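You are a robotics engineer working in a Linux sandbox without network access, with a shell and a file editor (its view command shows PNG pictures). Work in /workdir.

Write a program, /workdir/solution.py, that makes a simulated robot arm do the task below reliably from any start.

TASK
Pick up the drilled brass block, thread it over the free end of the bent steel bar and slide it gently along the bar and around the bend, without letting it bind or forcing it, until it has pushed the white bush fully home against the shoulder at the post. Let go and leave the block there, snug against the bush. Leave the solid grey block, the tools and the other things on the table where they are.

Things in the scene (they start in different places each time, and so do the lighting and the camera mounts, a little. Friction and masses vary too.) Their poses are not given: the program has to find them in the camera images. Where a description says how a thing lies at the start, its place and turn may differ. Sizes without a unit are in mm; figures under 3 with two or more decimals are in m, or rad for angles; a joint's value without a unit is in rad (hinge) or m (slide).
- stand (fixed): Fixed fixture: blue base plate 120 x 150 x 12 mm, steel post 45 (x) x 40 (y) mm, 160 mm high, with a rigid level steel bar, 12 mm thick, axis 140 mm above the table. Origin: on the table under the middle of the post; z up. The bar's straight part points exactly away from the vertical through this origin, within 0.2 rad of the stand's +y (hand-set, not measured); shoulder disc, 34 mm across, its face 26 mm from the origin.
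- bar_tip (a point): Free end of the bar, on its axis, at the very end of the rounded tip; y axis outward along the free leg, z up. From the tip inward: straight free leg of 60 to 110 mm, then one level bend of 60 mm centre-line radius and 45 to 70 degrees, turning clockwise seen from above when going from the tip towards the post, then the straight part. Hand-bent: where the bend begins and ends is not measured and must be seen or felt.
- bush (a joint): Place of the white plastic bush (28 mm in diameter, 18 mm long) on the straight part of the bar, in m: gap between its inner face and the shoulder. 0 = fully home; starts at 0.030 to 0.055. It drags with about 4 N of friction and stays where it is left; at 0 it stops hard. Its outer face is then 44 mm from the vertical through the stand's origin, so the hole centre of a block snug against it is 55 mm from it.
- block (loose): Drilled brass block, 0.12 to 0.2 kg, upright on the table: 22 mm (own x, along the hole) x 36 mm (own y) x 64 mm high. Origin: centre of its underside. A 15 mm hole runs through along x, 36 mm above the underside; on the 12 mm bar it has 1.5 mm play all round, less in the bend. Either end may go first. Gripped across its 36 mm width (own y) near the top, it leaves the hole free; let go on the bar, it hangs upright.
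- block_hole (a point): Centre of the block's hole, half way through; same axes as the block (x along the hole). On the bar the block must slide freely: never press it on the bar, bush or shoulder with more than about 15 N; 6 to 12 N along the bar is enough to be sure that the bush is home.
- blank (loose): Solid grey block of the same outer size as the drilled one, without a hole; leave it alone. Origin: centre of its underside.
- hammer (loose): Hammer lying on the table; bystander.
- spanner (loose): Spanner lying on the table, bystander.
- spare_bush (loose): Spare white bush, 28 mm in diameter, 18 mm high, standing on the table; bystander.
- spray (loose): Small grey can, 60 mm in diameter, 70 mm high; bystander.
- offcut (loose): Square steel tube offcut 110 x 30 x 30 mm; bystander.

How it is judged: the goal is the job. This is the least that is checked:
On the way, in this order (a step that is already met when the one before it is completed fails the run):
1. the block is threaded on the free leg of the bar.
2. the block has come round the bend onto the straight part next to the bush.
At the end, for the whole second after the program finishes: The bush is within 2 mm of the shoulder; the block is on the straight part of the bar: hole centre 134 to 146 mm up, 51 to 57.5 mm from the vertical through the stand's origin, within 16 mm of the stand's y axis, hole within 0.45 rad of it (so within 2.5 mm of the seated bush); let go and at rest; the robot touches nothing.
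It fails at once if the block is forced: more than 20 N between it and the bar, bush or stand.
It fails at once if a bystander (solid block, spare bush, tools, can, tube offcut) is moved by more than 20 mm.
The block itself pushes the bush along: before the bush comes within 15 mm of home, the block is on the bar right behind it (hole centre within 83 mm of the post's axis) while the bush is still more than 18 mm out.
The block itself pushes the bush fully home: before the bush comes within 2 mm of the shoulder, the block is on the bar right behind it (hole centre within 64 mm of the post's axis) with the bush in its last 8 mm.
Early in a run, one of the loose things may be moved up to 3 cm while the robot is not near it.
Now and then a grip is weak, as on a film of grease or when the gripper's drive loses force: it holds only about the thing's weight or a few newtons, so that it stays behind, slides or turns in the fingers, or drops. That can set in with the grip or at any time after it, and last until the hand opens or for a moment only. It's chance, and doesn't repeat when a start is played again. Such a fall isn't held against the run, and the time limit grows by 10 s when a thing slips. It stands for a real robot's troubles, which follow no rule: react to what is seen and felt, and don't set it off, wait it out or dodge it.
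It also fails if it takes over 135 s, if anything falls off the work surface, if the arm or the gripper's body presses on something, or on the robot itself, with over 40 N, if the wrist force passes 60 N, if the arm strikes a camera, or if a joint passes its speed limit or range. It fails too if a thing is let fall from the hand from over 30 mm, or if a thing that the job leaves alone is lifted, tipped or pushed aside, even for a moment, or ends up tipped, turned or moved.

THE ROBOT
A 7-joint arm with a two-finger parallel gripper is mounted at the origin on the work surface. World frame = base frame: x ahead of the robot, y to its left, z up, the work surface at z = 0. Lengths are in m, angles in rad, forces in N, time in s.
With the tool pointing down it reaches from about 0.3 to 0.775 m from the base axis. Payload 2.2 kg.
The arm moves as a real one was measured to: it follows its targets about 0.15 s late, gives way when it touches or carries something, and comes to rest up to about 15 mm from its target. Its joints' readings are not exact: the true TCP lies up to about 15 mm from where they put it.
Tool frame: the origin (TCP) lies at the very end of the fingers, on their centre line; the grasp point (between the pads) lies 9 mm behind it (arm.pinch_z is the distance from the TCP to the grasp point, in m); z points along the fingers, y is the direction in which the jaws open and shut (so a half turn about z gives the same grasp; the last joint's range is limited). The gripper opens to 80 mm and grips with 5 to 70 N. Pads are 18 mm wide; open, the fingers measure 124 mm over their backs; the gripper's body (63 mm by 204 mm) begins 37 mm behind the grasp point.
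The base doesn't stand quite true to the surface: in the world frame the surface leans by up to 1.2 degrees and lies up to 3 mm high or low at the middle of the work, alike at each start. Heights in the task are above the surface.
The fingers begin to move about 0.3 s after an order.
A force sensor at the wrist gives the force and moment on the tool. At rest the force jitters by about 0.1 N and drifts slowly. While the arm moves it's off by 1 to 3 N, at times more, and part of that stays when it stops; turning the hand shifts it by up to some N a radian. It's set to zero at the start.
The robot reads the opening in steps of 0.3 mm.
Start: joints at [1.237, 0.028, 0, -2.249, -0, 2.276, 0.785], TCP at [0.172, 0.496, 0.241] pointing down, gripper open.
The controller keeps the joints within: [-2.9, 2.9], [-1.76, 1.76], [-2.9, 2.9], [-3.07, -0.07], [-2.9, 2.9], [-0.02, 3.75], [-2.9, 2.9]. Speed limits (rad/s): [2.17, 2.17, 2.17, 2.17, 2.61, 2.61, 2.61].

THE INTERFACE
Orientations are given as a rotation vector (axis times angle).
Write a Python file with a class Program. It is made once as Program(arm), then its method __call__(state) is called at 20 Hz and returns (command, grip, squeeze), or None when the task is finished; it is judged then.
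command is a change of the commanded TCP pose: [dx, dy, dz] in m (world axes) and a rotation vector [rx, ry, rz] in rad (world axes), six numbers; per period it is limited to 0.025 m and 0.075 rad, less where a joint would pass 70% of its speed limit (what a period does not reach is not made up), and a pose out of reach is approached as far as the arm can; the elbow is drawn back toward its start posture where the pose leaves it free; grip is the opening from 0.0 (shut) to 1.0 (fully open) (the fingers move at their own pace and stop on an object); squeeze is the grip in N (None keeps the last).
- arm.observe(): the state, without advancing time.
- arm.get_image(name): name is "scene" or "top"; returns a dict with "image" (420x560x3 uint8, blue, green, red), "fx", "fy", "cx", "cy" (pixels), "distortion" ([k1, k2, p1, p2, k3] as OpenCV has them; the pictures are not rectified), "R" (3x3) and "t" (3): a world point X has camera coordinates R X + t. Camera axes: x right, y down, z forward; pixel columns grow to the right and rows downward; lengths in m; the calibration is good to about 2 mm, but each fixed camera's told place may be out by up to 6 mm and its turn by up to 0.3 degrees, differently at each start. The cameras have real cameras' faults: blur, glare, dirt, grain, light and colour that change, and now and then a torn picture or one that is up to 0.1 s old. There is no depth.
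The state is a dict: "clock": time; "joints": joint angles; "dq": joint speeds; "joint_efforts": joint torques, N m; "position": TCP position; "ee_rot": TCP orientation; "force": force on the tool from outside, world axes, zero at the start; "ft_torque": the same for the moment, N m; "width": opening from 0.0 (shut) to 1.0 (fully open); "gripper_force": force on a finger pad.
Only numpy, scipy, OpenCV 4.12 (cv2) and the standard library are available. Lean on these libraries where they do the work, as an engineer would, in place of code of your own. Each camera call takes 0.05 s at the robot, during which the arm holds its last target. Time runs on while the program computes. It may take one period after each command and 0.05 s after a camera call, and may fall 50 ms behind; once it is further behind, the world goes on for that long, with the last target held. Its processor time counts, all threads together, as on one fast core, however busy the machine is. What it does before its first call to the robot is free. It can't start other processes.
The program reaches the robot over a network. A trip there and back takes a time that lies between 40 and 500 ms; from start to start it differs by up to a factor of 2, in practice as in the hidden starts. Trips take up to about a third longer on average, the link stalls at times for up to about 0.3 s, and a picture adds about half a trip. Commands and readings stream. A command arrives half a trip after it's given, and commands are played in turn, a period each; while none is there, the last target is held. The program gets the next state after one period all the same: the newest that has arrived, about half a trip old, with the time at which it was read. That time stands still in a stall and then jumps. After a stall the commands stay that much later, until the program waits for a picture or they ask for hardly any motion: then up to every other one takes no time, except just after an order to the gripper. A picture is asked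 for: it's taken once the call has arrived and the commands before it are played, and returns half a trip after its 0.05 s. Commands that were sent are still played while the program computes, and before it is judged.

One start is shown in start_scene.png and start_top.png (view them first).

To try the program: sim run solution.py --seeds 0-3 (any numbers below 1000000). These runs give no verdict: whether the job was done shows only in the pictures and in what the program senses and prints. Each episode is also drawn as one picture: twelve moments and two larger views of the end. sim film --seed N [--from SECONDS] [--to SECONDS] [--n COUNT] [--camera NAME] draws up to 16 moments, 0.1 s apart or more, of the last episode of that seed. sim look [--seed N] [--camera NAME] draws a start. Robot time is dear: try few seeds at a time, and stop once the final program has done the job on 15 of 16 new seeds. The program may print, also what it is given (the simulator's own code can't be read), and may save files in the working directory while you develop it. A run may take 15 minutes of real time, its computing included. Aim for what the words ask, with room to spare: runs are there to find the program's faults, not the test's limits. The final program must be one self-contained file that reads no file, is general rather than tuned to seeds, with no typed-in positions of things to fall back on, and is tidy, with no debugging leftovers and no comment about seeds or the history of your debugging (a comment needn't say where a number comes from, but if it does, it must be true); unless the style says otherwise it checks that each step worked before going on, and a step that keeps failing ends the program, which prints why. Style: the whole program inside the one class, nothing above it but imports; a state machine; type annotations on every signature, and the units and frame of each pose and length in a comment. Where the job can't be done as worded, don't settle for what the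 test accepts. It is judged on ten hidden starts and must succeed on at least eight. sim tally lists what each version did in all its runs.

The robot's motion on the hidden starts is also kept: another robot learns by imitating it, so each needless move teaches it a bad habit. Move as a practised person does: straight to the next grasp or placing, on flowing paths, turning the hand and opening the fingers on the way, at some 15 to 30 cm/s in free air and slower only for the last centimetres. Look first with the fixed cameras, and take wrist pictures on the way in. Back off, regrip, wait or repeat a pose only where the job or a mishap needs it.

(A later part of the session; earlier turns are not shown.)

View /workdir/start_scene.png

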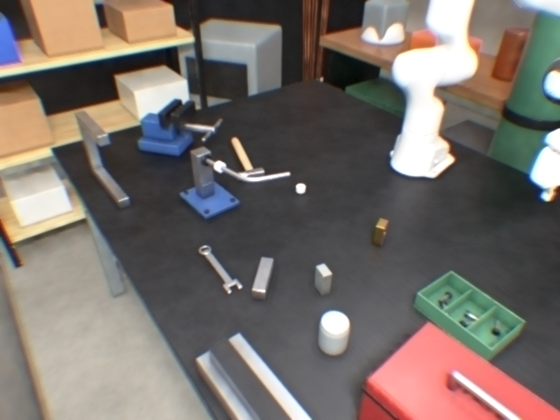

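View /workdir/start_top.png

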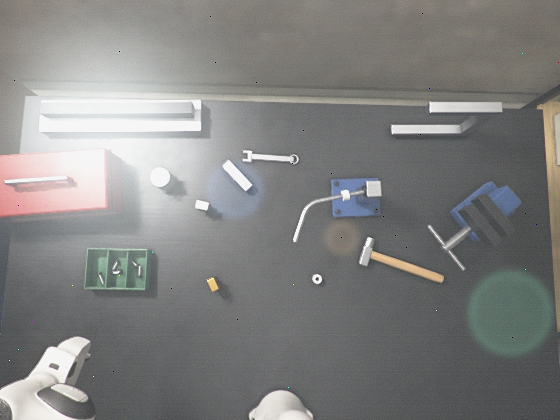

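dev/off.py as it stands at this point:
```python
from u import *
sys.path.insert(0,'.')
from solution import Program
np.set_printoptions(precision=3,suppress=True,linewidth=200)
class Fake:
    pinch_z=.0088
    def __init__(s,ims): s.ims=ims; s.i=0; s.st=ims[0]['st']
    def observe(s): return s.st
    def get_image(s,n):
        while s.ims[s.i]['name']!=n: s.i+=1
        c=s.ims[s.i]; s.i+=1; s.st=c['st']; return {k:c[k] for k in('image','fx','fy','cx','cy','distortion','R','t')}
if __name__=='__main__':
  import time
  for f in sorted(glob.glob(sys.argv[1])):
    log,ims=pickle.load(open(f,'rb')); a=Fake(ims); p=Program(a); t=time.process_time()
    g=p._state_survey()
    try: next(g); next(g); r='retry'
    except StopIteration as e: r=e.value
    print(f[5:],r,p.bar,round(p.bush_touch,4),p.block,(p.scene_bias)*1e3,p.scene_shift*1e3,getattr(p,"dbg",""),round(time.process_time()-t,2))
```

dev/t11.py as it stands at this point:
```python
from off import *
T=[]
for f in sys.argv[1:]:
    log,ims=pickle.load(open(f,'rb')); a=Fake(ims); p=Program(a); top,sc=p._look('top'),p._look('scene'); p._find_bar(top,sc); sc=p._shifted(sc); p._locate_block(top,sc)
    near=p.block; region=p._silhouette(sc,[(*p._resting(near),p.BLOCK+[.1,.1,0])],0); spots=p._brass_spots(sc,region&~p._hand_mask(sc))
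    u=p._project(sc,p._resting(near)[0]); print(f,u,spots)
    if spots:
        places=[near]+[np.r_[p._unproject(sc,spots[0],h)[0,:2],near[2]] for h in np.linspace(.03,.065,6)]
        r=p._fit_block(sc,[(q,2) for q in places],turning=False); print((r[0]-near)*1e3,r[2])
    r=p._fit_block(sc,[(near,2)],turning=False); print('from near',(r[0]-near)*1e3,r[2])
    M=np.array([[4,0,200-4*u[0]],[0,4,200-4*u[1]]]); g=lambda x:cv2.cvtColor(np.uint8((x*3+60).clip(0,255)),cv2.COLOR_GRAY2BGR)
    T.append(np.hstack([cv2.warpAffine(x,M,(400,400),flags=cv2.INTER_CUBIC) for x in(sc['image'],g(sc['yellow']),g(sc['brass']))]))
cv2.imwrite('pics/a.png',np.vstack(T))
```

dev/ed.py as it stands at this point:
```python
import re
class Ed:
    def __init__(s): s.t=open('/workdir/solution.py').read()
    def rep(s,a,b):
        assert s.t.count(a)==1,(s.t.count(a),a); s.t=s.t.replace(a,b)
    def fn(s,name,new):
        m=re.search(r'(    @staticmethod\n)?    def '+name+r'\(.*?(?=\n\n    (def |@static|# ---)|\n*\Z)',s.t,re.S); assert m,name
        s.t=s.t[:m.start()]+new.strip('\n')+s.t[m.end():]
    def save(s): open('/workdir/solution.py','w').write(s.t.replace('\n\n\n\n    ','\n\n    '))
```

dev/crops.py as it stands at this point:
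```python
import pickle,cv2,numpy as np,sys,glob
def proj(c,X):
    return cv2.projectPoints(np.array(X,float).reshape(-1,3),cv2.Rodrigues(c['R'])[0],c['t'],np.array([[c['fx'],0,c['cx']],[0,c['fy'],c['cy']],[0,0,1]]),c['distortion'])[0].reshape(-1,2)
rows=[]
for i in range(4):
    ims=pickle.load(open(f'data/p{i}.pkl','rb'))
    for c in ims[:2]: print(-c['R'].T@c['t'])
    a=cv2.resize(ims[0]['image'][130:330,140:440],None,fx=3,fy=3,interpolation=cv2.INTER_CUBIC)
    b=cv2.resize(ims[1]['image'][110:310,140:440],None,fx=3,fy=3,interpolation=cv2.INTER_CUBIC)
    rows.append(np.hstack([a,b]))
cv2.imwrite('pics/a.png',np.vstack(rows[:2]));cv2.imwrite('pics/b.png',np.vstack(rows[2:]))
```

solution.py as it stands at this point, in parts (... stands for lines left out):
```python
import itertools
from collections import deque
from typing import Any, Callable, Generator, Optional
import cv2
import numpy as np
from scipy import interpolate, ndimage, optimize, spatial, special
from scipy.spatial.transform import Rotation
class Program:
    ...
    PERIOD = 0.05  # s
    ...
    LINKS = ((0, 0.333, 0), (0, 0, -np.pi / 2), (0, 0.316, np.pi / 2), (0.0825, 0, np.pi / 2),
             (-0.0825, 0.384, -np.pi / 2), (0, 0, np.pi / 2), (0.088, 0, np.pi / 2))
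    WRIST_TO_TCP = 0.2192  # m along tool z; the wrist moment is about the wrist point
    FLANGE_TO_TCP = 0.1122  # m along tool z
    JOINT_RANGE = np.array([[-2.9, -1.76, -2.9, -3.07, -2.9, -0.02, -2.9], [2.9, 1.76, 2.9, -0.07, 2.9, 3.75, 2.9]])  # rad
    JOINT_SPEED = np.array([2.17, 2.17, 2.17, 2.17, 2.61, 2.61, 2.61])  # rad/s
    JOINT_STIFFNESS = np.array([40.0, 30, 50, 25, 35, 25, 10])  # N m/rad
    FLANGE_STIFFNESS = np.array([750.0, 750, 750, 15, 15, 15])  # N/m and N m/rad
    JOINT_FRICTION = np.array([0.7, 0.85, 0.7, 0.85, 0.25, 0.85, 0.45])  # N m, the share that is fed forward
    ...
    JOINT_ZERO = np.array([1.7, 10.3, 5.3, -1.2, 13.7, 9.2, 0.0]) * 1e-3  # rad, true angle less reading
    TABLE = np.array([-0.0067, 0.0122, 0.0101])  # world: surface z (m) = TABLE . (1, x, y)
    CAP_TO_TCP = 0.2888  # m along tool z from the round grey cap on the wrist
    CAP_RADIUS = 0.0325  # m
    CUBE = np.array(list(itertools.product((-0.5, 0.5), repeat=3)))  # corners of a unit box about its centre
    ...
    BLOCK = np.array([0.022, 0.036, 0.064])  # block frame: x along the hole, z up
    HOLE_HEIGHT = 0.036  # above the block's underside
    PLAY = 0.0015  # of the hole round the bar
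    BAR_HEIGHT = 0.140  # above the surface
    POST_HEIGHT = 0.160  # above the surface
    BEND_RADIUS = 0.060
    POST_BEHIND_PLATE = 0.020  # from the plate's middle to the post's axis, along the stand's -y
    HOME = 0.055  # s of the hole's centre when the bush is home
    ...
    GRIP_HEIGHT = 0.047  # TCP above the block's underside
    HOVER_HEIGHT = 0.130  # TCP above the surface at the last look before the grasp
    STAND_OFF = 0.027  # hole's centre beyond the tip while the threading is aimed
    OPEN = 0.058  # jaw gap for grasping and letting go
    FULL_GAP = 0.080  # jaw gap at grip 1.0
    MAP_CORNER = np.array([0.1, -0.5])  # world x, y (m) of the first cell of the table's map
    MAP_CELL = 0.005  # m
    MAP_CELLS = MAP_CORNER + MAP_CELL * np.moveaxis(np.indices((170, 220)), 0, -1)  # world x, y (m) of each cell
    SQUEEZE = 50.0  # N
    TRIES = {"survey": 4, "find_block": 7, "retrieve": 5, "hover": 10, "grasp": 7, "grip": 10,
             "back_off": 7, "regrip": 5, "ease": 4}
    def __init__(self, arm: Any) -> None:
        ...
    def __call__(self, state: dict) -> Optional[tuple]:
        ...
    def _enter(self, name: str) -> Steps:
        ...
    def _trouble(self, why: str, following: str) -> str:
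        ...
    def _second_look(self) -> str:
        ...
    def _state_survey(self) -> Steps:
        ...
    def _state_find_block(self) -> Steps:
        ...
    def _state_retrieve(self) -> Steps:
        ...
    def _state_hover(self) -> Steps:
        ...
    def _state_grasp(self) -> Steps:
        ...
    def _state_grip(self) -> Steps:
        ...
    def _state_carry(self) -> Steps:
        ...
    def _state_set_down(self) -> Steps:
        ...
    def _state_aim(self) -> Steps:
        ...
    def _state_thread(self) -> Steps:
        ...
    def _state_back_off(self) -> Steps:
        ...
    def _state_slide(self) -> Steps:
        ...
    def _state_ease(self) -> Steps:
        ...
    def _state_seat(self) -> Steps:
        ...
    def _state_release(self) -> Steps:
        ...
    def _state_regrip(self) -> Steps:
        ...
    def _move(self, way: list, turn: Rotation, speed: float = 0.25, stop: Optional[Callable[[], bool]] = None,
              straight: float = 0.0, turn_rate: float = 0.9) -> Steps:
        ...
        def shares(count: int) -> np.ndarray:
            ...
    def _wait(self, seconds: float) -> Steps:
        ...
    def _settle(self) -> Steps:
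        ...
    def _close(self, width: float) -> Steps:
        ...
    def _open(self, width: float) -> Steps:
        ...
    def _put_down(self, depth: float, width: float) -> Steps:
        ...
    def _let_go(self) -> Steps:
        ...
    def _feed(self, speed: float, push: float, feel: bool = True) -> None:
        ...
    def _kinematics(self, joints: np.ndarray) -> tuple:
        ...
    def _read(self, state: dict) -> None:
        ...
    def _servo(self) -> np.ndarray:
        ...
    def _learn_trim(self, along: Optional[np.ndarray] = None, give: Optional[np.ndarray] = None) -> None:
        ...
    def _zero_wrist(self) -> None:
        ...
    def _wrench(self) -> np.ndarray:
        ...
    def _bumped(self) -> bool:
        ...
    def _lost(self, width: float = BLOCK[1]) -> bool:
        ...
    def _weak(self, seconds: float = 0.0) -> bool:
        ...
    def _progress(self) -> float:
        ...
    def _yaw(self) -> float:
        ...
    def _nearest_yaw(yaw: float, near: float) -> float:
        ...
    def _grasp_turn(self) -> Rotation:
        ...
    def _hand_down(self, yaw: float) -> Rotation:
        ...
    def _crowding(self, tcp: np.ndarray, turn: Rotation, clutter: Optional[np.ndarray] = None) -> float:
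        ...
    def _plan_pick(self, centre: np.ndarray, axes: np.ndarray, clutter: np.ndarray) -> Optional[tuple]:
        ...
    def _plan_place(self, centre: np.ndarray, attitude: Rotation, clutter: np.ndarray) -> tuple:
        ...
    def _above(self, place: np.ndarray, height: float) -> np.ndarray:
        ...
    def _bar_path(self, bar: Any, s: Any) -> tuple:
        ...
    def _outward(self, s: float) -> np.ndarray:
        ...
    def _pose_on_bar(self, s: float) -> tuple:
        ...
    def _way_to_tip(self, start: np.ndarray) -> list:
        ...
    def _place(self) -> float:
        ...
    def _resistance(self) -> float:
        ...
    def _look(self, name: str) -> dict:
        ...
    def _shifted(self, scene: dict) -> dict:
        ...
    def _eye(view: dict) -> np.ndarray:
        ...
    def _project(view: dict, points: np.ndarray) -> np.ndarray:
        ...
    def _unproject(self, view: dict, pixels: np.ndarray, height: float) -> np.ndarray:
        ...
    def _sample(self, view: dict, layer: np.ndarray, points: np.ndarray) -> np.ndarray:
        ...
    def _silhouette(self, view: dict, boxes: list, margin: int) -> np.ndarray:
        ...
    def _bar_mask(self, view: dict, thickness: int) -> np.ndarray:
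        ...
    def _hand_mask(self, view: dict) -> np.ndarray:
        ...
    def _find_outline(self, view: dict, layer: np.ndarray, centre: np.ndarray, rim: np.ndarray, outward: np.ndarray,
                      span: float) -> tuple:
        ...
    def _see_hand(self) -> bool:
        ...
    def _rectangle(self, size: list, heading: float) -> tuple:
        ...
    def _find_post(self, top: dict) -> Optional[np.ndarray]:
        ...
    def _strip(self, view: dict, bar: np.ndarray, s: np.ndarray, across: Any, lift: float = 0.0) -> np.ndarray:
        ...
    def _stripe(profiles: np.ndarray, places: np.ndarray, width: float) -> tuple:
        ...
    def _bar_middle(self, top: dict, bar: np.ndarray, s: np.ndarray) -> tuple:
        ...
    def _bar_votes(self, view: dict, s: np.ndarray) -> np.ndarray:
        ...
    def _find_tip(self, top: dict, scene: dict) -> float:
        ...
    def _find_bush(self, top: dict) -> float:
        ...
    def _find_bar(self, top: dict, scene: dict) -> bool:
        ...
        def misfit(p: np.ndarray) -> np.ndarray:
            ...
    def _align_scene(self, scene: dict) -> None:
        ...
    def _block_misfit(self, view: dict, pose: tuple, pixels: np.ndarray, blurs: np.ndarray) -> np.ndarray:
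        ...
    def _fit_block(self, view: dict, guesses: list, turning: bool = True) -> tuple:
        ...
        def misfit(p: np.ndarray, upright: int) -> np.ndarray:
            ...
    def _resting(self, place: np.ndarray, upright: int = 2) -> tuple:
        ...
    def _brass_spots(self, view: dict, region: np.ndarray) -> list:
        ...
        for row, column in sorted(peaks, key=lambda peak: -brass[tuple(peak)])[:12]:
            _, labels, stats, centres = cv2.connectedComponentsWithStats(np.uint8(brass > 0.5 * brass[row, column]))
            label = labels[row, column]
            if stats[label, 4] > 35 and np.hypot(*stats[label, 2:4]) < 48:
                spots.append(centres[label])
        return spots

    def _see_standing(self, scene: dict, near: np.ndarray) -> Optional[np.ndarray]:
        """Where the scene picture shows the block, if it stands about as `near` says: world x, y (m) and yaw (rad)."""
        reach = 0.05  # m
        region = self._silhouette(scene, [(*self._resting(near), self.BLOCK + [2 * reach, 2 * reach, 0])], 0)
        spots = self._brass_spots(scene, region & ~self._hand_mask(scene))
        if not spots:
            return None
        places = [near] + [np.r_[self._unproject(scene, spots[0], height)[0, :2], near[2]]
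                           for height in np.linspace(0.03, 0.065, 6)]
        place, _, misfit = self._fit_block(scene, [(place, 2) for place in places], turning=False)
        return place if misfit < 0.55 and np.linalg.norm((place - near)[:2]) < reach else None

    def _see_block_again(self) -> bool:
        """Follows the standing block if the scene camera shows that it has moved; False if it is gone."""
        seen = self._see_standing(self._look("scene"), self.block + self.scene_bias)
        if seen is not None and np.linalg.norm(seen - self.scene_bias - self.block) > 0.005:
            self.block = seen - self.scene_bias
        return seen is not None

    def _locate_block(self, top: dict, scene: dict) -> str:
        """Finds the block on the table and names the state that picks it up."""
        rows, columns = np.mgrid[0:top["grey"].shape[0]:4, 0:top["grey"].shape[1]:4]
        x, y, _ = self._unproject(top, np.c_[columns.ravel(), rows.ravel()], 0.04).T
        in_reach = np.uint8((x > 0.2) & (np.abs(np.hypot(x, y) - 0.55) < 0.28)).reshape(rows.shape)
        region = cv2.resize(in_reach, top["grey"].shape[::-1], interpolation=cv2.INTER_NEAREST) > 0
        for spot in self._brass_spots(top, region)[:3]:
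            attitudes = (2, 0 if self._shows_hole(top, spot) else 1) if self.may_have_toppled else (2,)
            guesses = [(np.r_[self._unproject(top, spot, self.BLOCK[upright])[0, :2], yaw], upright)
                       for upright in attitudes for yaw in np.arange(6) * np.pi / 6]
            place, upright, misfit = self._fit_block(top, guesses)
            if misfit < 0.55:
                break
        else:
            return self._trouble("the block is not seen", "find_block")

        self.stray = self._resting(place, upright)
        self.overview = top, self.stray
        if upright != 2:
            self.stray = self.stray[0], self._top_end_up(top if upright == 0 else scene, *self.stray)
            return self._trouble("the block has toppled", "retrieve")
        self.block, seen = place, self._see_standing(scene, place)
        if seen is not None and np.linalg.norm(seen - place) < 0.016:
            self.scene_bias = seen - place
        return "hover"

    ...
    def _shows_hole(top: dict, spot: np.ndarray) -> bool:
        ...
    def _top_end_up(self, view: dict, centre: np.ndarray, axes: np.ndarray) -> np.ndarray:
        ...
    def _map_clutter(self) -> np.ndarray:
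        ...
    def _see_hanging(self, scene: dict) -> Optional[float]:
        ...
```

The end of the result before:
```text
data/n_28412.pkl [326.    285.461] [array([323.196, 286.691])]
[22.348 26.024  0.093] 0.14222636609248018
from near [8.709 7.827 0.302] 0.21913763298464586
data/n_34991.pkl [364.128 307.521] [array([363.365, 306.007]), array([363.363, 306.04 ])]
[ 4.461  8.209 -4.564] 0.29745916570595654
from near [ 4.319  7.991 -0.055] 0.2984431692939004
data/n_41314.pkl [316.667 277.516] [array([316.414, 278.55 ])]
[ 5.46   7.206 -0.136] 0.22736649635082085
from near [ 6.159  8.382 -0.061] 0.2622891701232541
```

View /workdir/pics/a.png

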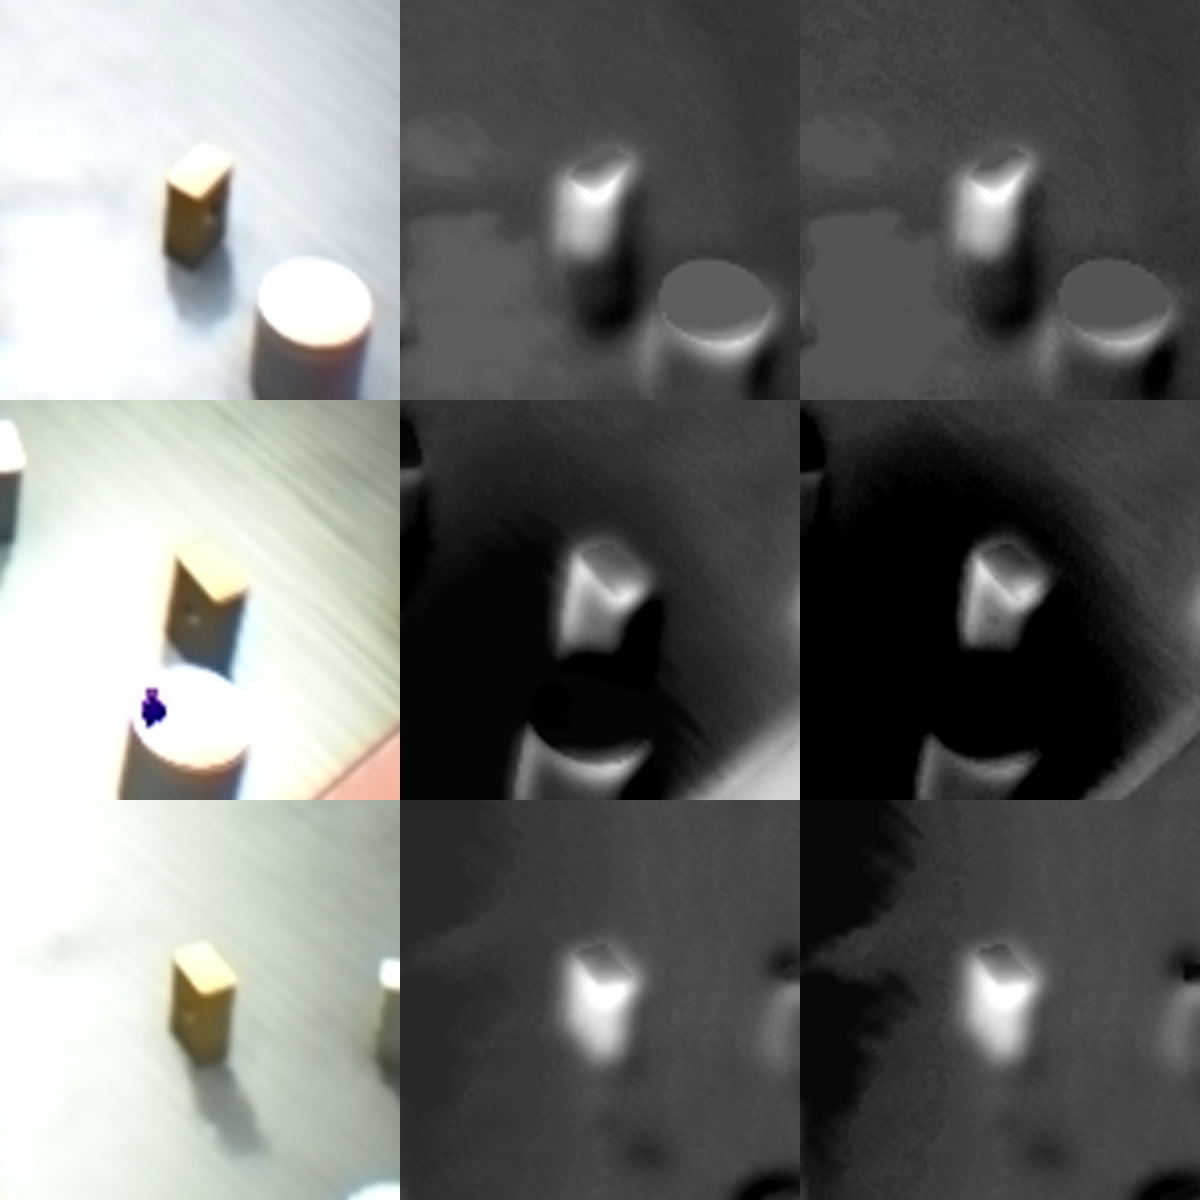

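```bash
cd /workdir && cat > dev/t12.py <<'EOF'
from off import *
import os, multiprocessing as mp
def load(f):
    log,ims=pickle.load(open(f,'rb')); a=Fake(ims); p=Program(a); top,sc=p._look('top'),p._look('scene'); p._find_bar(top,sc); sc=p._shifted(sc); p._locate_block(top,sc)
    return p,sc
def job(f):
    p,sc=load(f); out=[]
    for mode in MODES:
        rng=np.random.default_rng(1); v=sc
        if mode:
            reg=p._silhouette(sc,[(*p._resting(p.block),p.BLOCK+[.1,.1,0])],0)
            v=dict(sc,yellow=np.maximum(sc['yellow'],np.percentile(sc['yellow'][reg],mode)))
        r=[]
        for j in range(4):
            a=rng.uniform(0,7); d=np.r_[np.cos(a),np.sin(a),0]*rng.uniform(.01,.03)*(j>0)
            s=p._see_standing(v,p.block+d); r.append(np.full(2,np.nan) if s is None else (s-p.block)[:2]*1e3)
        out.append(r)
    return out
MODES=[0,30,50]
F=list({f[-9:-4]:f for f in sorted(glob.glob('data/[sn]_*.pkl')+glob.glob('data/r*.pkl'))}.values())
cv2.setNumThreads(0)
R=np.array([job(f) for f in F])
for m,mode in enumerate(MODES):
    r=R[:,m]; e=np.linalg.norm(r[:,1:]-r[:,:1],axis=-1)
    print(mode,'bias mean',np.nanmean(r[:,0],0),'sd',np.nanstd(r[:,0],0),'none',np.isnan(r[...,0]).sum(),'>4',(e>4).sum(),'>8',(e>8).sum())
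    for f,x,ee in zip(F,r,e):
        if np.isnan(x).any() or np.linalg.norm(x,axis=1).max()>14: print('   ',f,x.round(0).tolist())
EOF
python3 dev/t12.py
```

```text
0 bias mean [2.273 3.853] sd [2.96  3.596] none 0 >4 2 >8 2
    data/n_28412.pkl [[22.0, 26.0], [23.0, 26.0], [23.0, 26.0], [20.0, 27.0]]
    data/re_33717.pkl [[6.0, 2.0], [24.0, 14.0], [26.0, 14.0], [6.0, 2.0]]
30 bias mean [2.28  3.839] sd [2.944 3.519] none 0 >4 4 >8 4
    data/n_10529.pkl [[3.0, 6.0], [3.0, 6.0], [23.0, 17.0], [3.0, 6.0]]
    data/n_28412.pkl [[22.0, 25.0], [21.0, 23.0], [21.0, 23.0], [21.0, 26.0]]
    data/re_33717.pkl [[7.0, 2.0], [21.0, 10.0], [22.0, 10.0], [23.0, 12.0]]
50 bias mean [2.3   3.843] sd [2.955 3.516] none 0 >4 3 >8 3
    data/n_28412.pkl [[22.0, 25.0], [21.0, 23.0], [21.0, 23.0], [21.0, 26.0]]
    data/re_33717.pkl [[7.0, 2.0], [21.0, 10.0], [22.0, 10.0], [23.0, 12.0]]
```

```bash
cd /workdir && python3 dev/t11.py data/re_33717.pkl data/n_10529.pkl && python3 - <<'EOF'
t=open('dev/t12.py').read()
t=t.replace("""        if mode:
            reg=p._silhouette(sc,[(*p._resting(p.block),p.BLOCK+[.1,.1,0])],0)
            v=dict(sc,yellow=np.maximum(sc['yellow'],np.percentile(sc['yellow'][reg],mode)))
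""","        p.mode=mode\n").replace("p=Program(a)","p=P2(a)").replace("MODES=[0,30,50]","MODES=[.5,2]")
t=t.replace("def load","""from scipy import special
class P2(Program):
    mode=0
    def _block_misfit(self, view, pose, pixels, blurs):
        centre, axes = pose
        half, towards = axes * self.BLOCK / 2, (self._eye(view) - centre) @ axes
        square = np.array([[1, 1], [-1, 1], [-1, -1], [1, -1]])
        depths = []
        for k in range(3):
            corners = self._project(view, centre + np.sign(towards[k]) * half[:, k] + square @ np.delete(half, k, 1).T)
            edges = np.roll(corners, -1, 0) - corners
            normals = edges[:, ::-1] * [-1, 1] / np.linalg.norm(edges, axis=1, keepdims=True)
            normals *= np.sign((corners.mean(0) - corners[0]) @ normals[0])
            depths.append(pixels @ normals.T - (corners * normals).sum(1))
        left = []
        for layer, weight, blur in (("yellow", 0.2, blurs[0]), ("grey", 0.12, blurs[1])):
            inside = special.ndtr(np.array(depths) / blur)
            faces = (inside[..., :2] + inside[..., 2:] - 1).clip(0).prod(-1).T * (np.abs(towards) > self.BLOCK / 2)
            ground = 1 - faces.sum(1, keepdims=True)
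            basis = np.c_[faces, ground, ground * (pixels - pixels.mean(0)) / 10]
            signal = weight * view[layer][pixels[:, 1], pixels[:, 0]]
            shades=np.linalg.solve(basis.T @ basis + 0.02 * np.eye(6), basis.T @ signal)
            if layer=='grey' and self.mode and 'told_t' in view:
                shades[:2]=np.minimum(shades[:2],shades[2]) if self.mode<1 else shades[:2]
                if self.mode>1: shades[2]=max(shades[2],min(shades[3],shades[:2].max()))
            left.append(signal - basis @ shades)
        return np.concatenate(left)
def load""",1)
open('dev/t13.py','w').write(t)
EOF
python3 dev/t13.py
```

View /workdir/pics/a.png

```text
data/re_33717.pkl [423.279 260.116] [array([418.752, 260.174])]
[6.175 2.291 0.221] 0.26851224649626143
from near [6.832 2.29  0.173] 0.22783924609466452
data/n_10529.pkl [404.589 277.237] [array([401.2  , 279.395])]
[3.305 6.278 0.06 ] 0.36738156167205677
from near [3.31  6.515 0.141] 0.25998137695462126
0.5 bias mean [2.269 3.845] sd [2.935 3.548] none 0 >4 3 >8 3
    data/n_28412.pkl [[22.0, 25.0], [22.0, 25.0], [22.0, 25.0], [8.0, 7.0]]
    data/re_33717.pkl [[6.0, 2.0], [25.0, 14.0], [26.0, 14.0], [6.0, 2.0]]
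2 bias mean [2.27  3.836] sd [2.944 3.495] none 0 >4 3 >8 3
    data/n_28412.pkl [[22.0, 24.0], [20.0, 23.0], [22.0, 24.0], [8.0, 7.0]]
    data/re_33717.pkl [[6.0, 2.0], [23.0, 13.0], [25.0, 13.0], [6.0, 2.0]]
```

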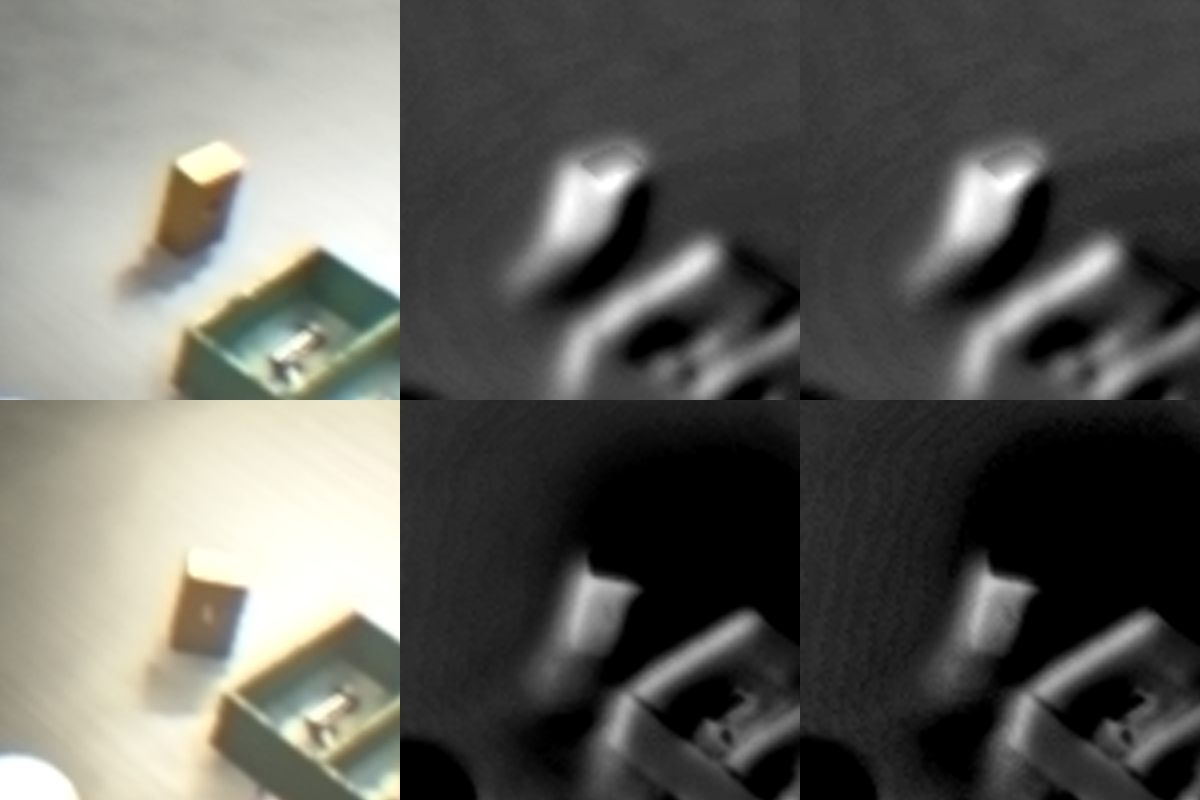

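```bash
cd /workdir && python3 - <<'EOF'
import sys; sys.path.insert(0,'dev')
from ed import Ed
e=Ed()
e.rep('''    def _see_standing(self, scene: dict, near: np.ndarray) -> Optional[np.ndarray]:
        """Where the scene picture shows the block, if it stands about as `near` says: world x, y (m) and yaw (rad)."""
        reach = 0.05  # m
''','''    def _see_standing(self, scene: dict, near: np.ndarray, slack: float) -> Optional[np.ndarray]:
        """Where the scene picture shows the block, if it stands about as `near` says: world x, y (m) and yaw (rad).

        A good fit within `slack` (m) of `near` is taken as it is: in glare a wider search can settle on the shadow.
        """
        place, _, misfit = self._fit_block(scene, [(near, 2)], turning=False)
        if misfit < 0.35 and np.linalg.norm((place - near)[:2]) < slack:
            return place
        reach = 0.05  # m
''')
e.rep('self.block + self.scene_bias)\n','self.block + self.scene_bias, 0.003)\n')
e.rep("self._see_standing(scene, place)\n","self._see_standing(scene, place, 0.014)\n")
e.save()
t=open('dev/t12.py').read()
t=t.replace("MODES=[0,30,50]","MODES=[0]").replace("s=p._see_standing(v,p.block+d)","s=p._see_standing(v,p.block+p.scene_bias+d,.003)").replace("range(4)","range(9)").replace("uniform(.01,.03)","uniform(.006,.03)").replace("default_rng(1)","default_rng(int(f[-9:-4]))")
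open('dev/t14.py','w').write(t)
EOF
python3 dev/t14.py
```

```text
0 bias mean [2.149 3.707] sd [2.289 2.913] none 0 >4 13 >8 13
    data/n_28412.pkl [[8.0, 7.0], [22.0, 25.0], [22.0, 26.0], [22.0, 25.0], [22.0, 25.0], [22.0, 25.0], [20.0, 27.0], [23.0, 26.0], [23.0, 26.0]]
    data/re_33717.pkl [[6.0, 2.0], [26.0, 14.0], [6.0, 2.0], [17.0, 9.0], [6.0, 3.0], [6.0, 2.0], [6.0, 2.0], [6.0, 2.0], [26.0, 14.0]]
    data/s_27199.pkl [[5.0, 8.0], [5.0, 8.0], [5.0, 8.0], [6.0, 8.0], [6.0, 8.0], [21.0, 25.0], [5.0, 8.0], [6.0, 8.0], [6.0, 8.0]]
    data/s_52318.pkl [[-2.0, 3.0], [-2.0, 3.0], [-1.0, 3.0], [-2.0, 21.0], [-2.0, 3.0], [-2.0, 3.0], [-2.0, 3.0], [-2.0, 3.0], [-2.0, 3.0]]
```

```bash
cd /workdir && awk 'length>125{print FNR": "length}' solution.py; sim run solution.py --seeds 202 | cut -c1-150; sim run solution.py --seeds 400-403 | cut -c1-150
```

```text
seed 202: ran (31.82 s, 0.17 s of it while the program computed)
  peaks (forces smoothed over 0.04 s; joint_speed as a share of its limit): {'wrist_N': 10.55, 'joint_speed': 0.32}
  printed:
     30.4 s: the bush is home and the block hangs against it.
seed 202 drawn, picture: /workdir/pics/film_136_202.png
1 run
seed 400: ran (28.87 s, 0.18 s of it while the program computed)
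  peaks (forces smoothed over 0.04 s; joint_speed as a share of its limit): {'wrist_N': 9.69, 'joint_speed': 0.28}
  printed:
     27.4 s: the bush is home and the block hangs against it.
seed 401: ran (31.52 s, 0.31 s of it while the program computed)
  peaks (forces smoothed over 0.04 s; joint_speed as a share of its limit): {'wrist_N': 10.17, 'joint_speed': 0.33}
  printed:
     30.1 s: the bush is home and the block hangs against it.
seed 402: ran (29.57 s, 0.28 s of it while the program computed)
  peaks (forces smoothed over 0.04 s; joint_speed as a share of its limit): {'wrist_N': 9.95, 'joint_speed': 0.43}
  printed:
     28.1 s: the bush is home and the block hangs against it.
seed 403: ran (31.23 s, 0.18 s of it while the program computed)
  peaks (forces smoothed over 0.04 s; joint_speed as a share of its limit): {'wrist_N': 11.03, 'joint_speed': 0.38}
  printed:
     29.8 s: the bush is home and the block hangs against it.
seed 400 drawn, picture: /workdir/pics/film_140_400.png
seed 401 drawn, picture: /workdir/pics/film_140_401.png
seed 402 drawn, picture: /workdir/pics/film_140_402.png
seed 403 drawn, picture: /workdir/pics/film_140_403.png
4 run
```

```bash
cd /workdir && sim run solution.py --seeds 404-409 | cut -c1-150
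```

```text
seed 404: ran (29.77 s, 0.33 s of it while the program computed)
  peaks (forces smoothed over 0.04 s; joint_speed as a share of its limit): {'wrist_N': 10.55, 'joint_speed': 0.5}
  printed:
     28.4 s: the bush is home and the block hangs against it.
seed 405: ran (28.4 s, 0.19 s of it while the program computed)
  peaks (forces smoothed over 0.04 s; joint_speed as a share of its limit): {'wrist_N': 9.94, 'joint_speed': 0.44}
  printed:
     27.0 s: the bush is home and the block hangs against it.
seed 406: ran (32.32 s, 0.18 s of it while the program computed)
  peaks (forces smoothed over 0.04 s; joint_speed as a share of its limit): {'wrist_N': 10.33, 'joint_speed': 0.29}
  printed:
     30.9 s: the bush is home and the block hangs against it.
seed 407: ran (31.42 s, 0.17 s of it while the program computed)
  peaks (forces smoothed over 0.04 s; joint_speed as a share of its limit): {'wrist_N': 9.52, 'joint_speed': 0.31}
  printed:
     30.0 s: the bush is home and the block hangs against it.
seed 408: ran (32.86 s, 0.23 s of it while the program computed)
  peaks (forces smoothed over 0.04 s; joint_speed as a share of its limit): {'wrist_N': 10.02, 'joint_speed': 0.44}
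  printed:
     31.4 s: the bush is home and the block hangs against it.
seed 409: ran (31.07 s, 0.16 s of it while the program computed)
  peaks (forces smoothed over 0.04 s; joint_speed as a share of its limit): {'wrist_N': 10.59, 'joint_speed': 0.24}
  printed:
     29.6 s: the bush is home and the block hangs against it.
seed 404 drawn, picture: /workdir/pics/film_146_404.png
seed 405 drawn, picture: /workdir/pics/film_146_405.png
seed 406 drawn, picture: /workdir/pics/film_146_406.png
seed 407 drawn, picture: /workdir/pics/film_146_407.png
seed 408 drawn, picture: /workdir/pics/film_146_408.png
seed 409 drawn, picture: /workdir/pics/film_146_409.png
6 run
```

```bash
cd /workdir && sim run solution.py --seeds 410-415 | cut -c1-150; python3 - <<'EOF'
import cv2,glob,numpy as np
T=[]
for s in range(400,416):
    im=cv2.imread(glob.glob(f'pics/film_*_{s}.png')[-1])[675:,600:]
    c=cv2.resize(im[90:290,130:400],(486,360),interpolation=cv2.INTER_CUBIC); cv2.putText(c,str(s),(4,20),0,.7,(0,255,0),2); T.append(c)
cv2.imwrite('pics/a.png',np.vstack([np.hstack(T[i:i+4]) for i in range(0,16,4)]))
T=[]
for s in range(400,416):
    im=cv2.imread(glob.glob(f'pics/film_*_{s}.png')[-1]); a,b=im[:225,:300],im[450:675,900:]
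    T.append(np.hstack([a,b]))
cv2.imwrite('pics/b.png',np.vstack([np.hstack(T[i:i+3] if i<15 else [T[15],T[0]*0,T[0]*0]) for i in range(0,16,3)]))
EOF
```

View /workdir/pics/a.png

View /workdir/pics/b.png

```text
seed 410: ran (30.72 s, 0.17 s of it while the program computed)
  peaks (forces smoothed over 0.04 s; joint_speed as a share of its limit): {'wrist_N': 10.33, 'joint_speed': 0.5}
  printed:
     29.3 s: the bush is home and the block hangs against it.
seed 411: ran (30.55 s, 0.33 s of it while the program computed)
  peaks (forces smoothed over 0.04 s; joint_speed as a share of its limit): {'wrist_N': 9.4, 'joint_speed': 0.5}
  printed:
     29.1 s, release: the bush was felt to stop at home, but the picture does not show the block
seed 412: ran (30.67 s, 0.18 s of it while the program computed)
  peaks (forces smoothed over 0.04 s; joint_speed as a share of its limit): {'wrist_N': 10.2, 'joint_speed': 0.33}
  printed:
     29.2 s: the bush is home and the block hangs against it.
seed 413: ran (28.82 s, 0.28 s of it while the program computed)
  peaks (forces smoothed over 0.04 s; joint_speed as a share of its limit): {'wrist_N': 9.83, 'joint_speed': 0.4}
  printed:
     27.4 s: the bush is home and the block hangs against it.
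seed 414: ran (33.38 s, 0.32 s of it while the program computed)
  peaks (forces smoothed over 0.04 s; joint_speed as a share of its limit): {'wrist_N': 10.8, 'joint_speed': 0.45}
  printed:
     31.9 s: the bush is home and the block hangs against it.
seed 415: ran (32.59 s, 0.17 s of it while the program computed)
  peaks (forces smoothed over 0.04 s; joint_speed as a share of its limit): {'wrist_N': 9.94, 'joint_speed': 0.49}
  printed:
     31.2 s: the bush is home and the block hangs against it.
seed 410 drawn, picture: /workdir/pics/film_152_410.png
seed 411 drawn, picture: /workdir/pics/film_152_411.png
seed 412 drawn, picture: /workdir/pics/film_152_412.png
seed 413 drawn, picture: /workdir/pics/film_152_413.png
seed 414 drawn, picture: /workdir/pics/film_152_414.png
seed 415 drawn, picture: /workdir/pics/film_152_415.png
6 run
```

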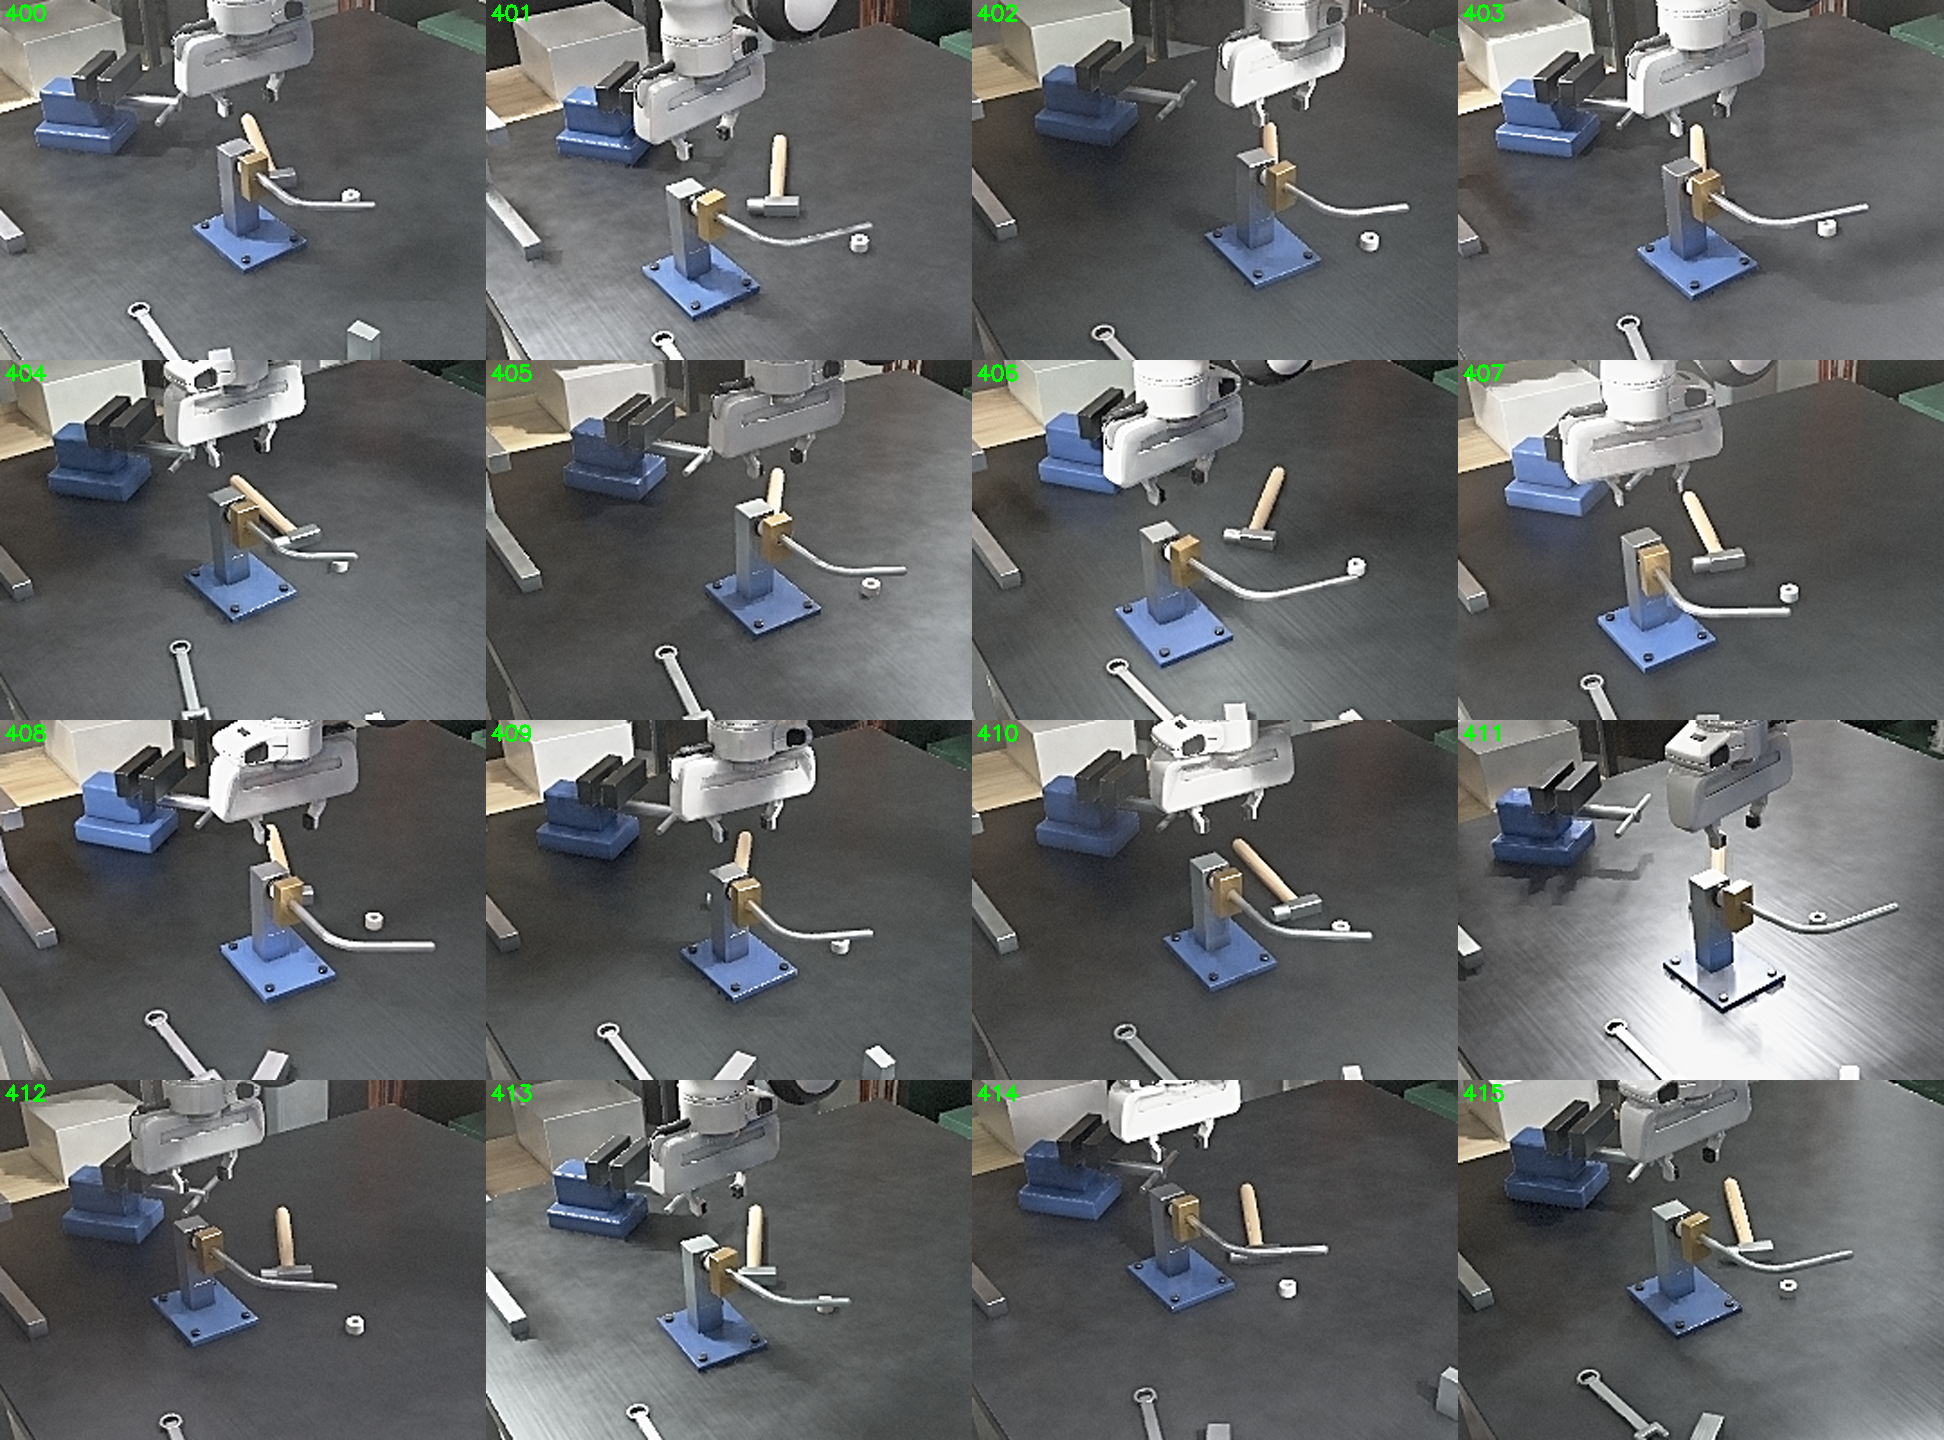

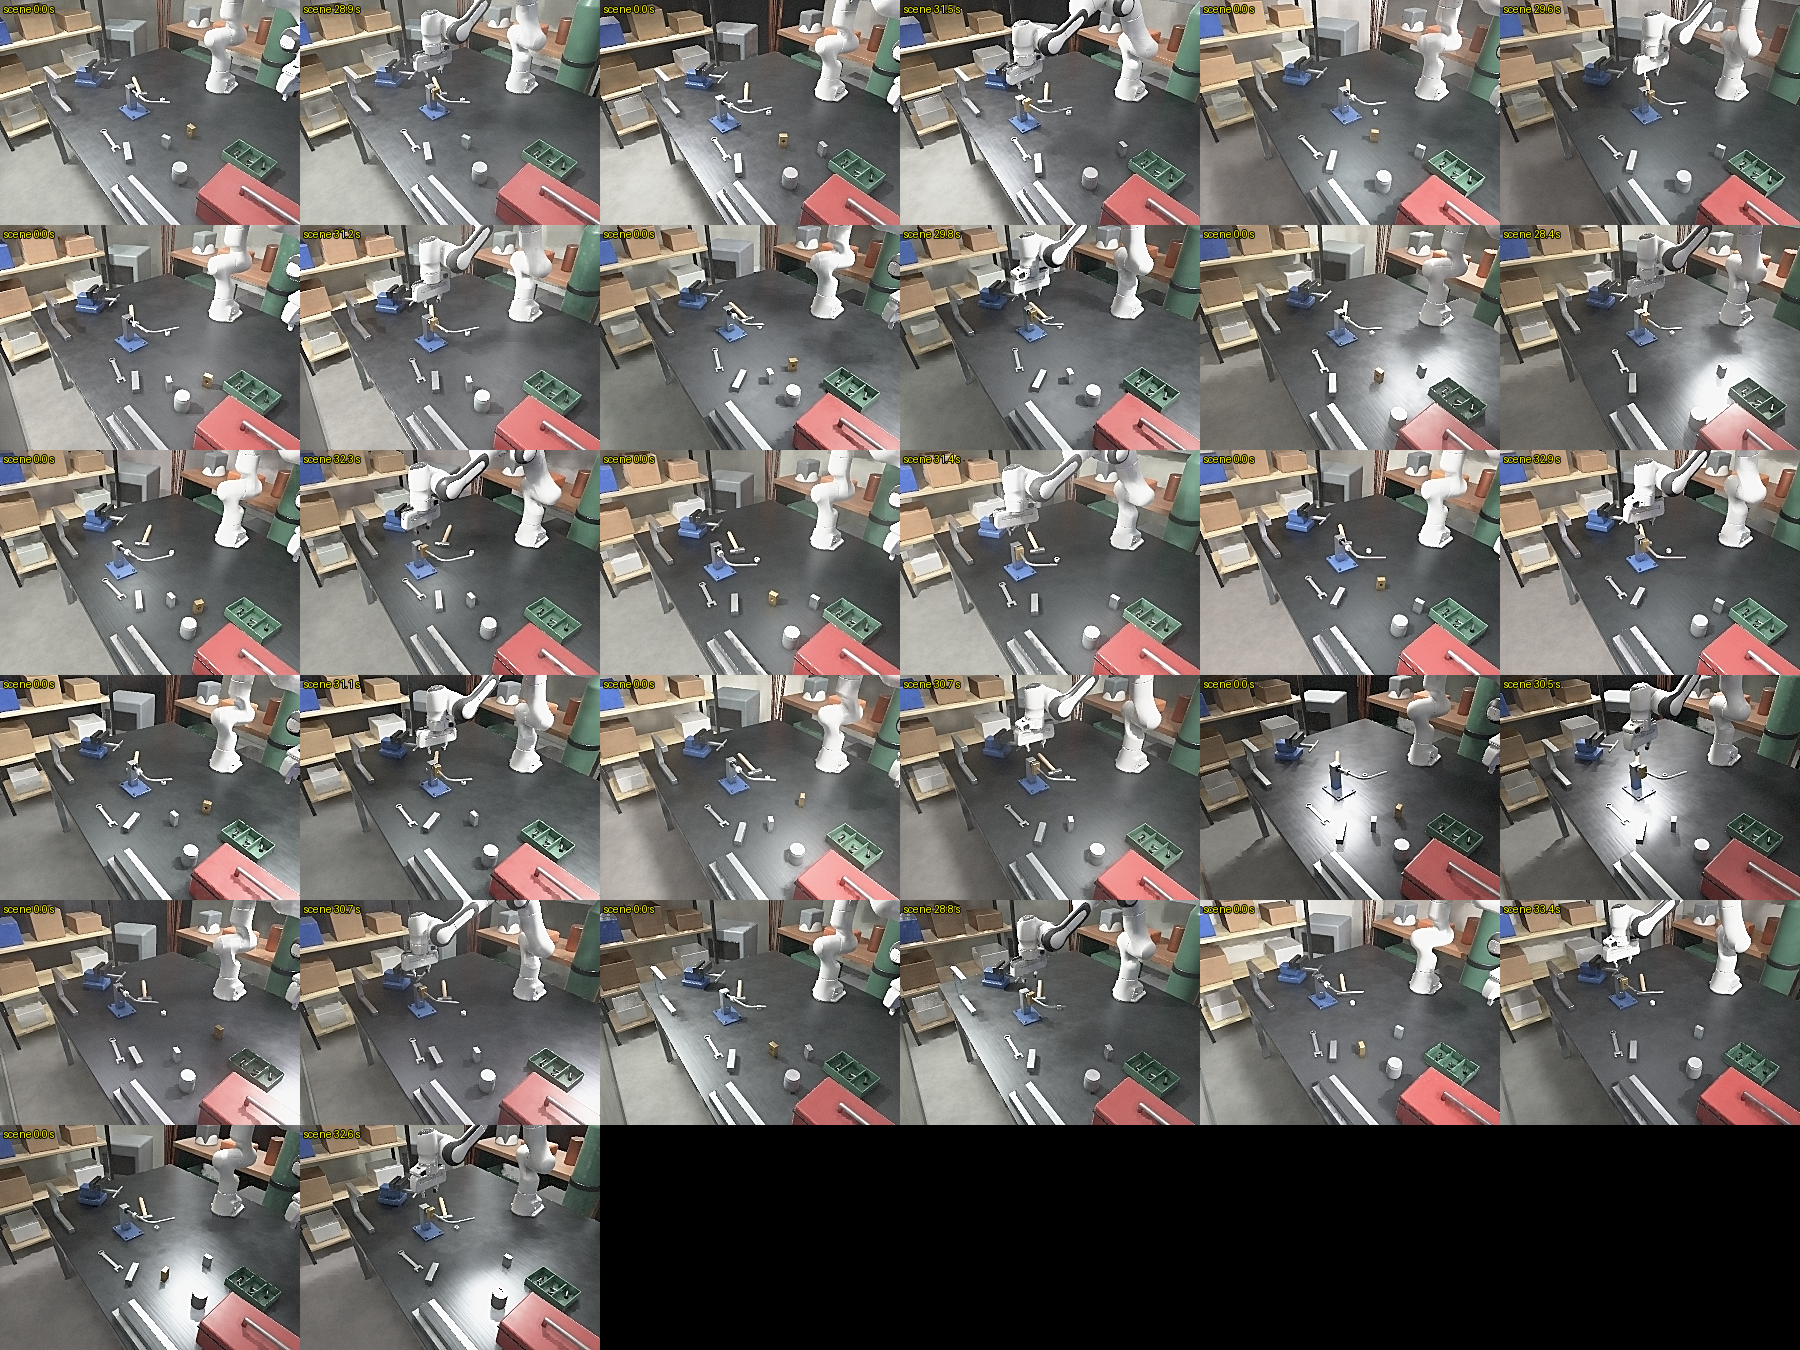

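```bash
cd /workdir && sim tally | tail -12 | cut -c1-220; python3 - <<'EOF'
import ast,re
t=open('solution.py').read(); m=ast.parse(t)
print({type(n).__name__ for n in m.body})
for f in ast.walk(m):
    if isinstance(f,ast.FunctionDef):
        if f.returns is None or any(a.annotation is None and a.arg!='self' for a in f.args.args): print('unannotated',f.name)
        if f.name.startswith('_') and not f.name.startswith(('__','_state_')) and len(re.findall(r'\.'+f.name+r'\b',t))==0: print('unused',f.name)
print(re.findall(r'(?i)\bseed\w*|dbg|debug|pickle|[^_]open\(|imwrite',t), t.count('\n'))
EOF
```

```text
version 18, dev/run_20.py: 1 runs, on seeds 20; peak wrist force 10 N, highest fall 1 mm, largest shift of a thing to be left alone 0 mm
version 19, dev/run_143.py: 1 runs, on seeds 143; peak wrist force 10 N, highest fall 0 mm, largest shift of a thing to be left alone 0 mm
version 20, dev/run_21.py: 1 runs, on seeds 21; peak wrist force 10 N, highest fall 77 mm, largest shift of a thing to be left alone 0 mm
version 21, dev/run_18.py: 1 runs, on seeds 18; peak wrist force 10 N, highest fall 66 mm, largest shift of a thing to be left alone 0 mm
version 22, dev/run_22.py: 1 runs, on seeds 22; peak wrist force 11 N, highest fall 68 mm, largest shift of a thing to be left alone 0 mm
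version 23, dev/run_23.py: 1 runs, on seeds 23; peak wrist force 10 N, highest fall 0 mm, largest shift of a thing to be left alone 0 mm
version 24, dev/run.py: 1 runs, on seeds 143; peak wrist force 10 N, highest fall 0 mm, largest shift of a thing to be left alone 0 mm
version 25, dev/run_20.py: 1 runs, on seeds 20; peak wrist force 10 N, highest fall 77 mm, largest shift of a thing to be left alone 0 mm
version 26, solution.py: 4 runs, on seeds 200-203; peak wrist force 11 N, highest fall 0 mm, largest shift of a thing to be left alone 0 mm
version 27, dev/run.py: 1 runs, on seeds 202; peak wrist force 0 N, highest fall 0 mm, largest shift of a thing to be left alone 0 mm
version 28, dev/probe3.py: 40 runs, on seeds 300-339; peak wrist force 0 N, highest fall 0 mm, largest shift of a thing to be left alone 0 mm
version 29, solution.py as it stands: 17 runs, on seeds 202,400-415; peak wrist force 11 N, highest fall 0 mm, largest shift of a thing to be left alone 0 mm
{'ClassDef', 'Import', 'ImportFrom'}
[] 1181
```

```bash
cd /workdir && sim tally | head -20 | cut -c1-220
```

```text
versions 1-17: 82 runs
version 18, dev/run_20.py: 1 runs, on seeds 20; peak wrist force 10 N, highest fall 1 mm, largest shift of a thing to be left alone 0 mm
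version 19, dev/run_143.py: 1 runs, on seeds 143; peak wrist force 10 N, highest fall 0 mm, largest shift of a thing to be left alone 0 mm
version 20, dev/run_21.py: 1 runs, on seeds 21; peak wrist force 10 N, highest fall 77 mm, largest shift of a thing to be left alone 0 mm
version 21, dev/run_18.py: 1 runs, on seeds 18; peak wrist force 10 N, highest fall 66 mm, largest shift of a thing to be left alone 0 mm
version 22, dev/run_22.py: 1 runs, on seeds 22; peak wrist force 11 N, highest fall 68 mm, largest shift of a thing to be left alone 0 mm
version 23, dev/run_23.py: 1 runs, on seeds 23; peak wrist force 10 N, highest fall 0 mm, largest shift of a thing to be left alone 0 mm
version 24, dev/run.py: 1 runs, on seeds 143; peak wrist force 10 N, highest fall 0 mm, largest shift of a thing to be left alone 0 mm
version 25, dev/run_20.py: 1 runs, on seeds 20; peak wrist force 10 N, highest fall 77 mm, largest shift of a thing to be left alone 0 mm
version 26, solution.py: 4 runs, on seeds 200-203; peak wrist force 11 N, highest fall 0 mm, largest shift of a thing to be left alone 0 mm
version 27, dev/run.py: 1 runs, on seeds 202; peak wrist force 0 N, highest fall 0 mm, largest shift of a thing to be left alone 0 mm
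version 28, dev/probe3.py: 40 runs, on seeds 300-339; peak wrist force 0 N, highest fall 0 mm, largest shift of a thing to be left alone 0 mm
version 29, solution.py as it stands: 17 runs, on seeds 202,400-415; peak wrist force 11 N, highest fall 0 mm, largest shift of a thing to be left alone 0 mm
```

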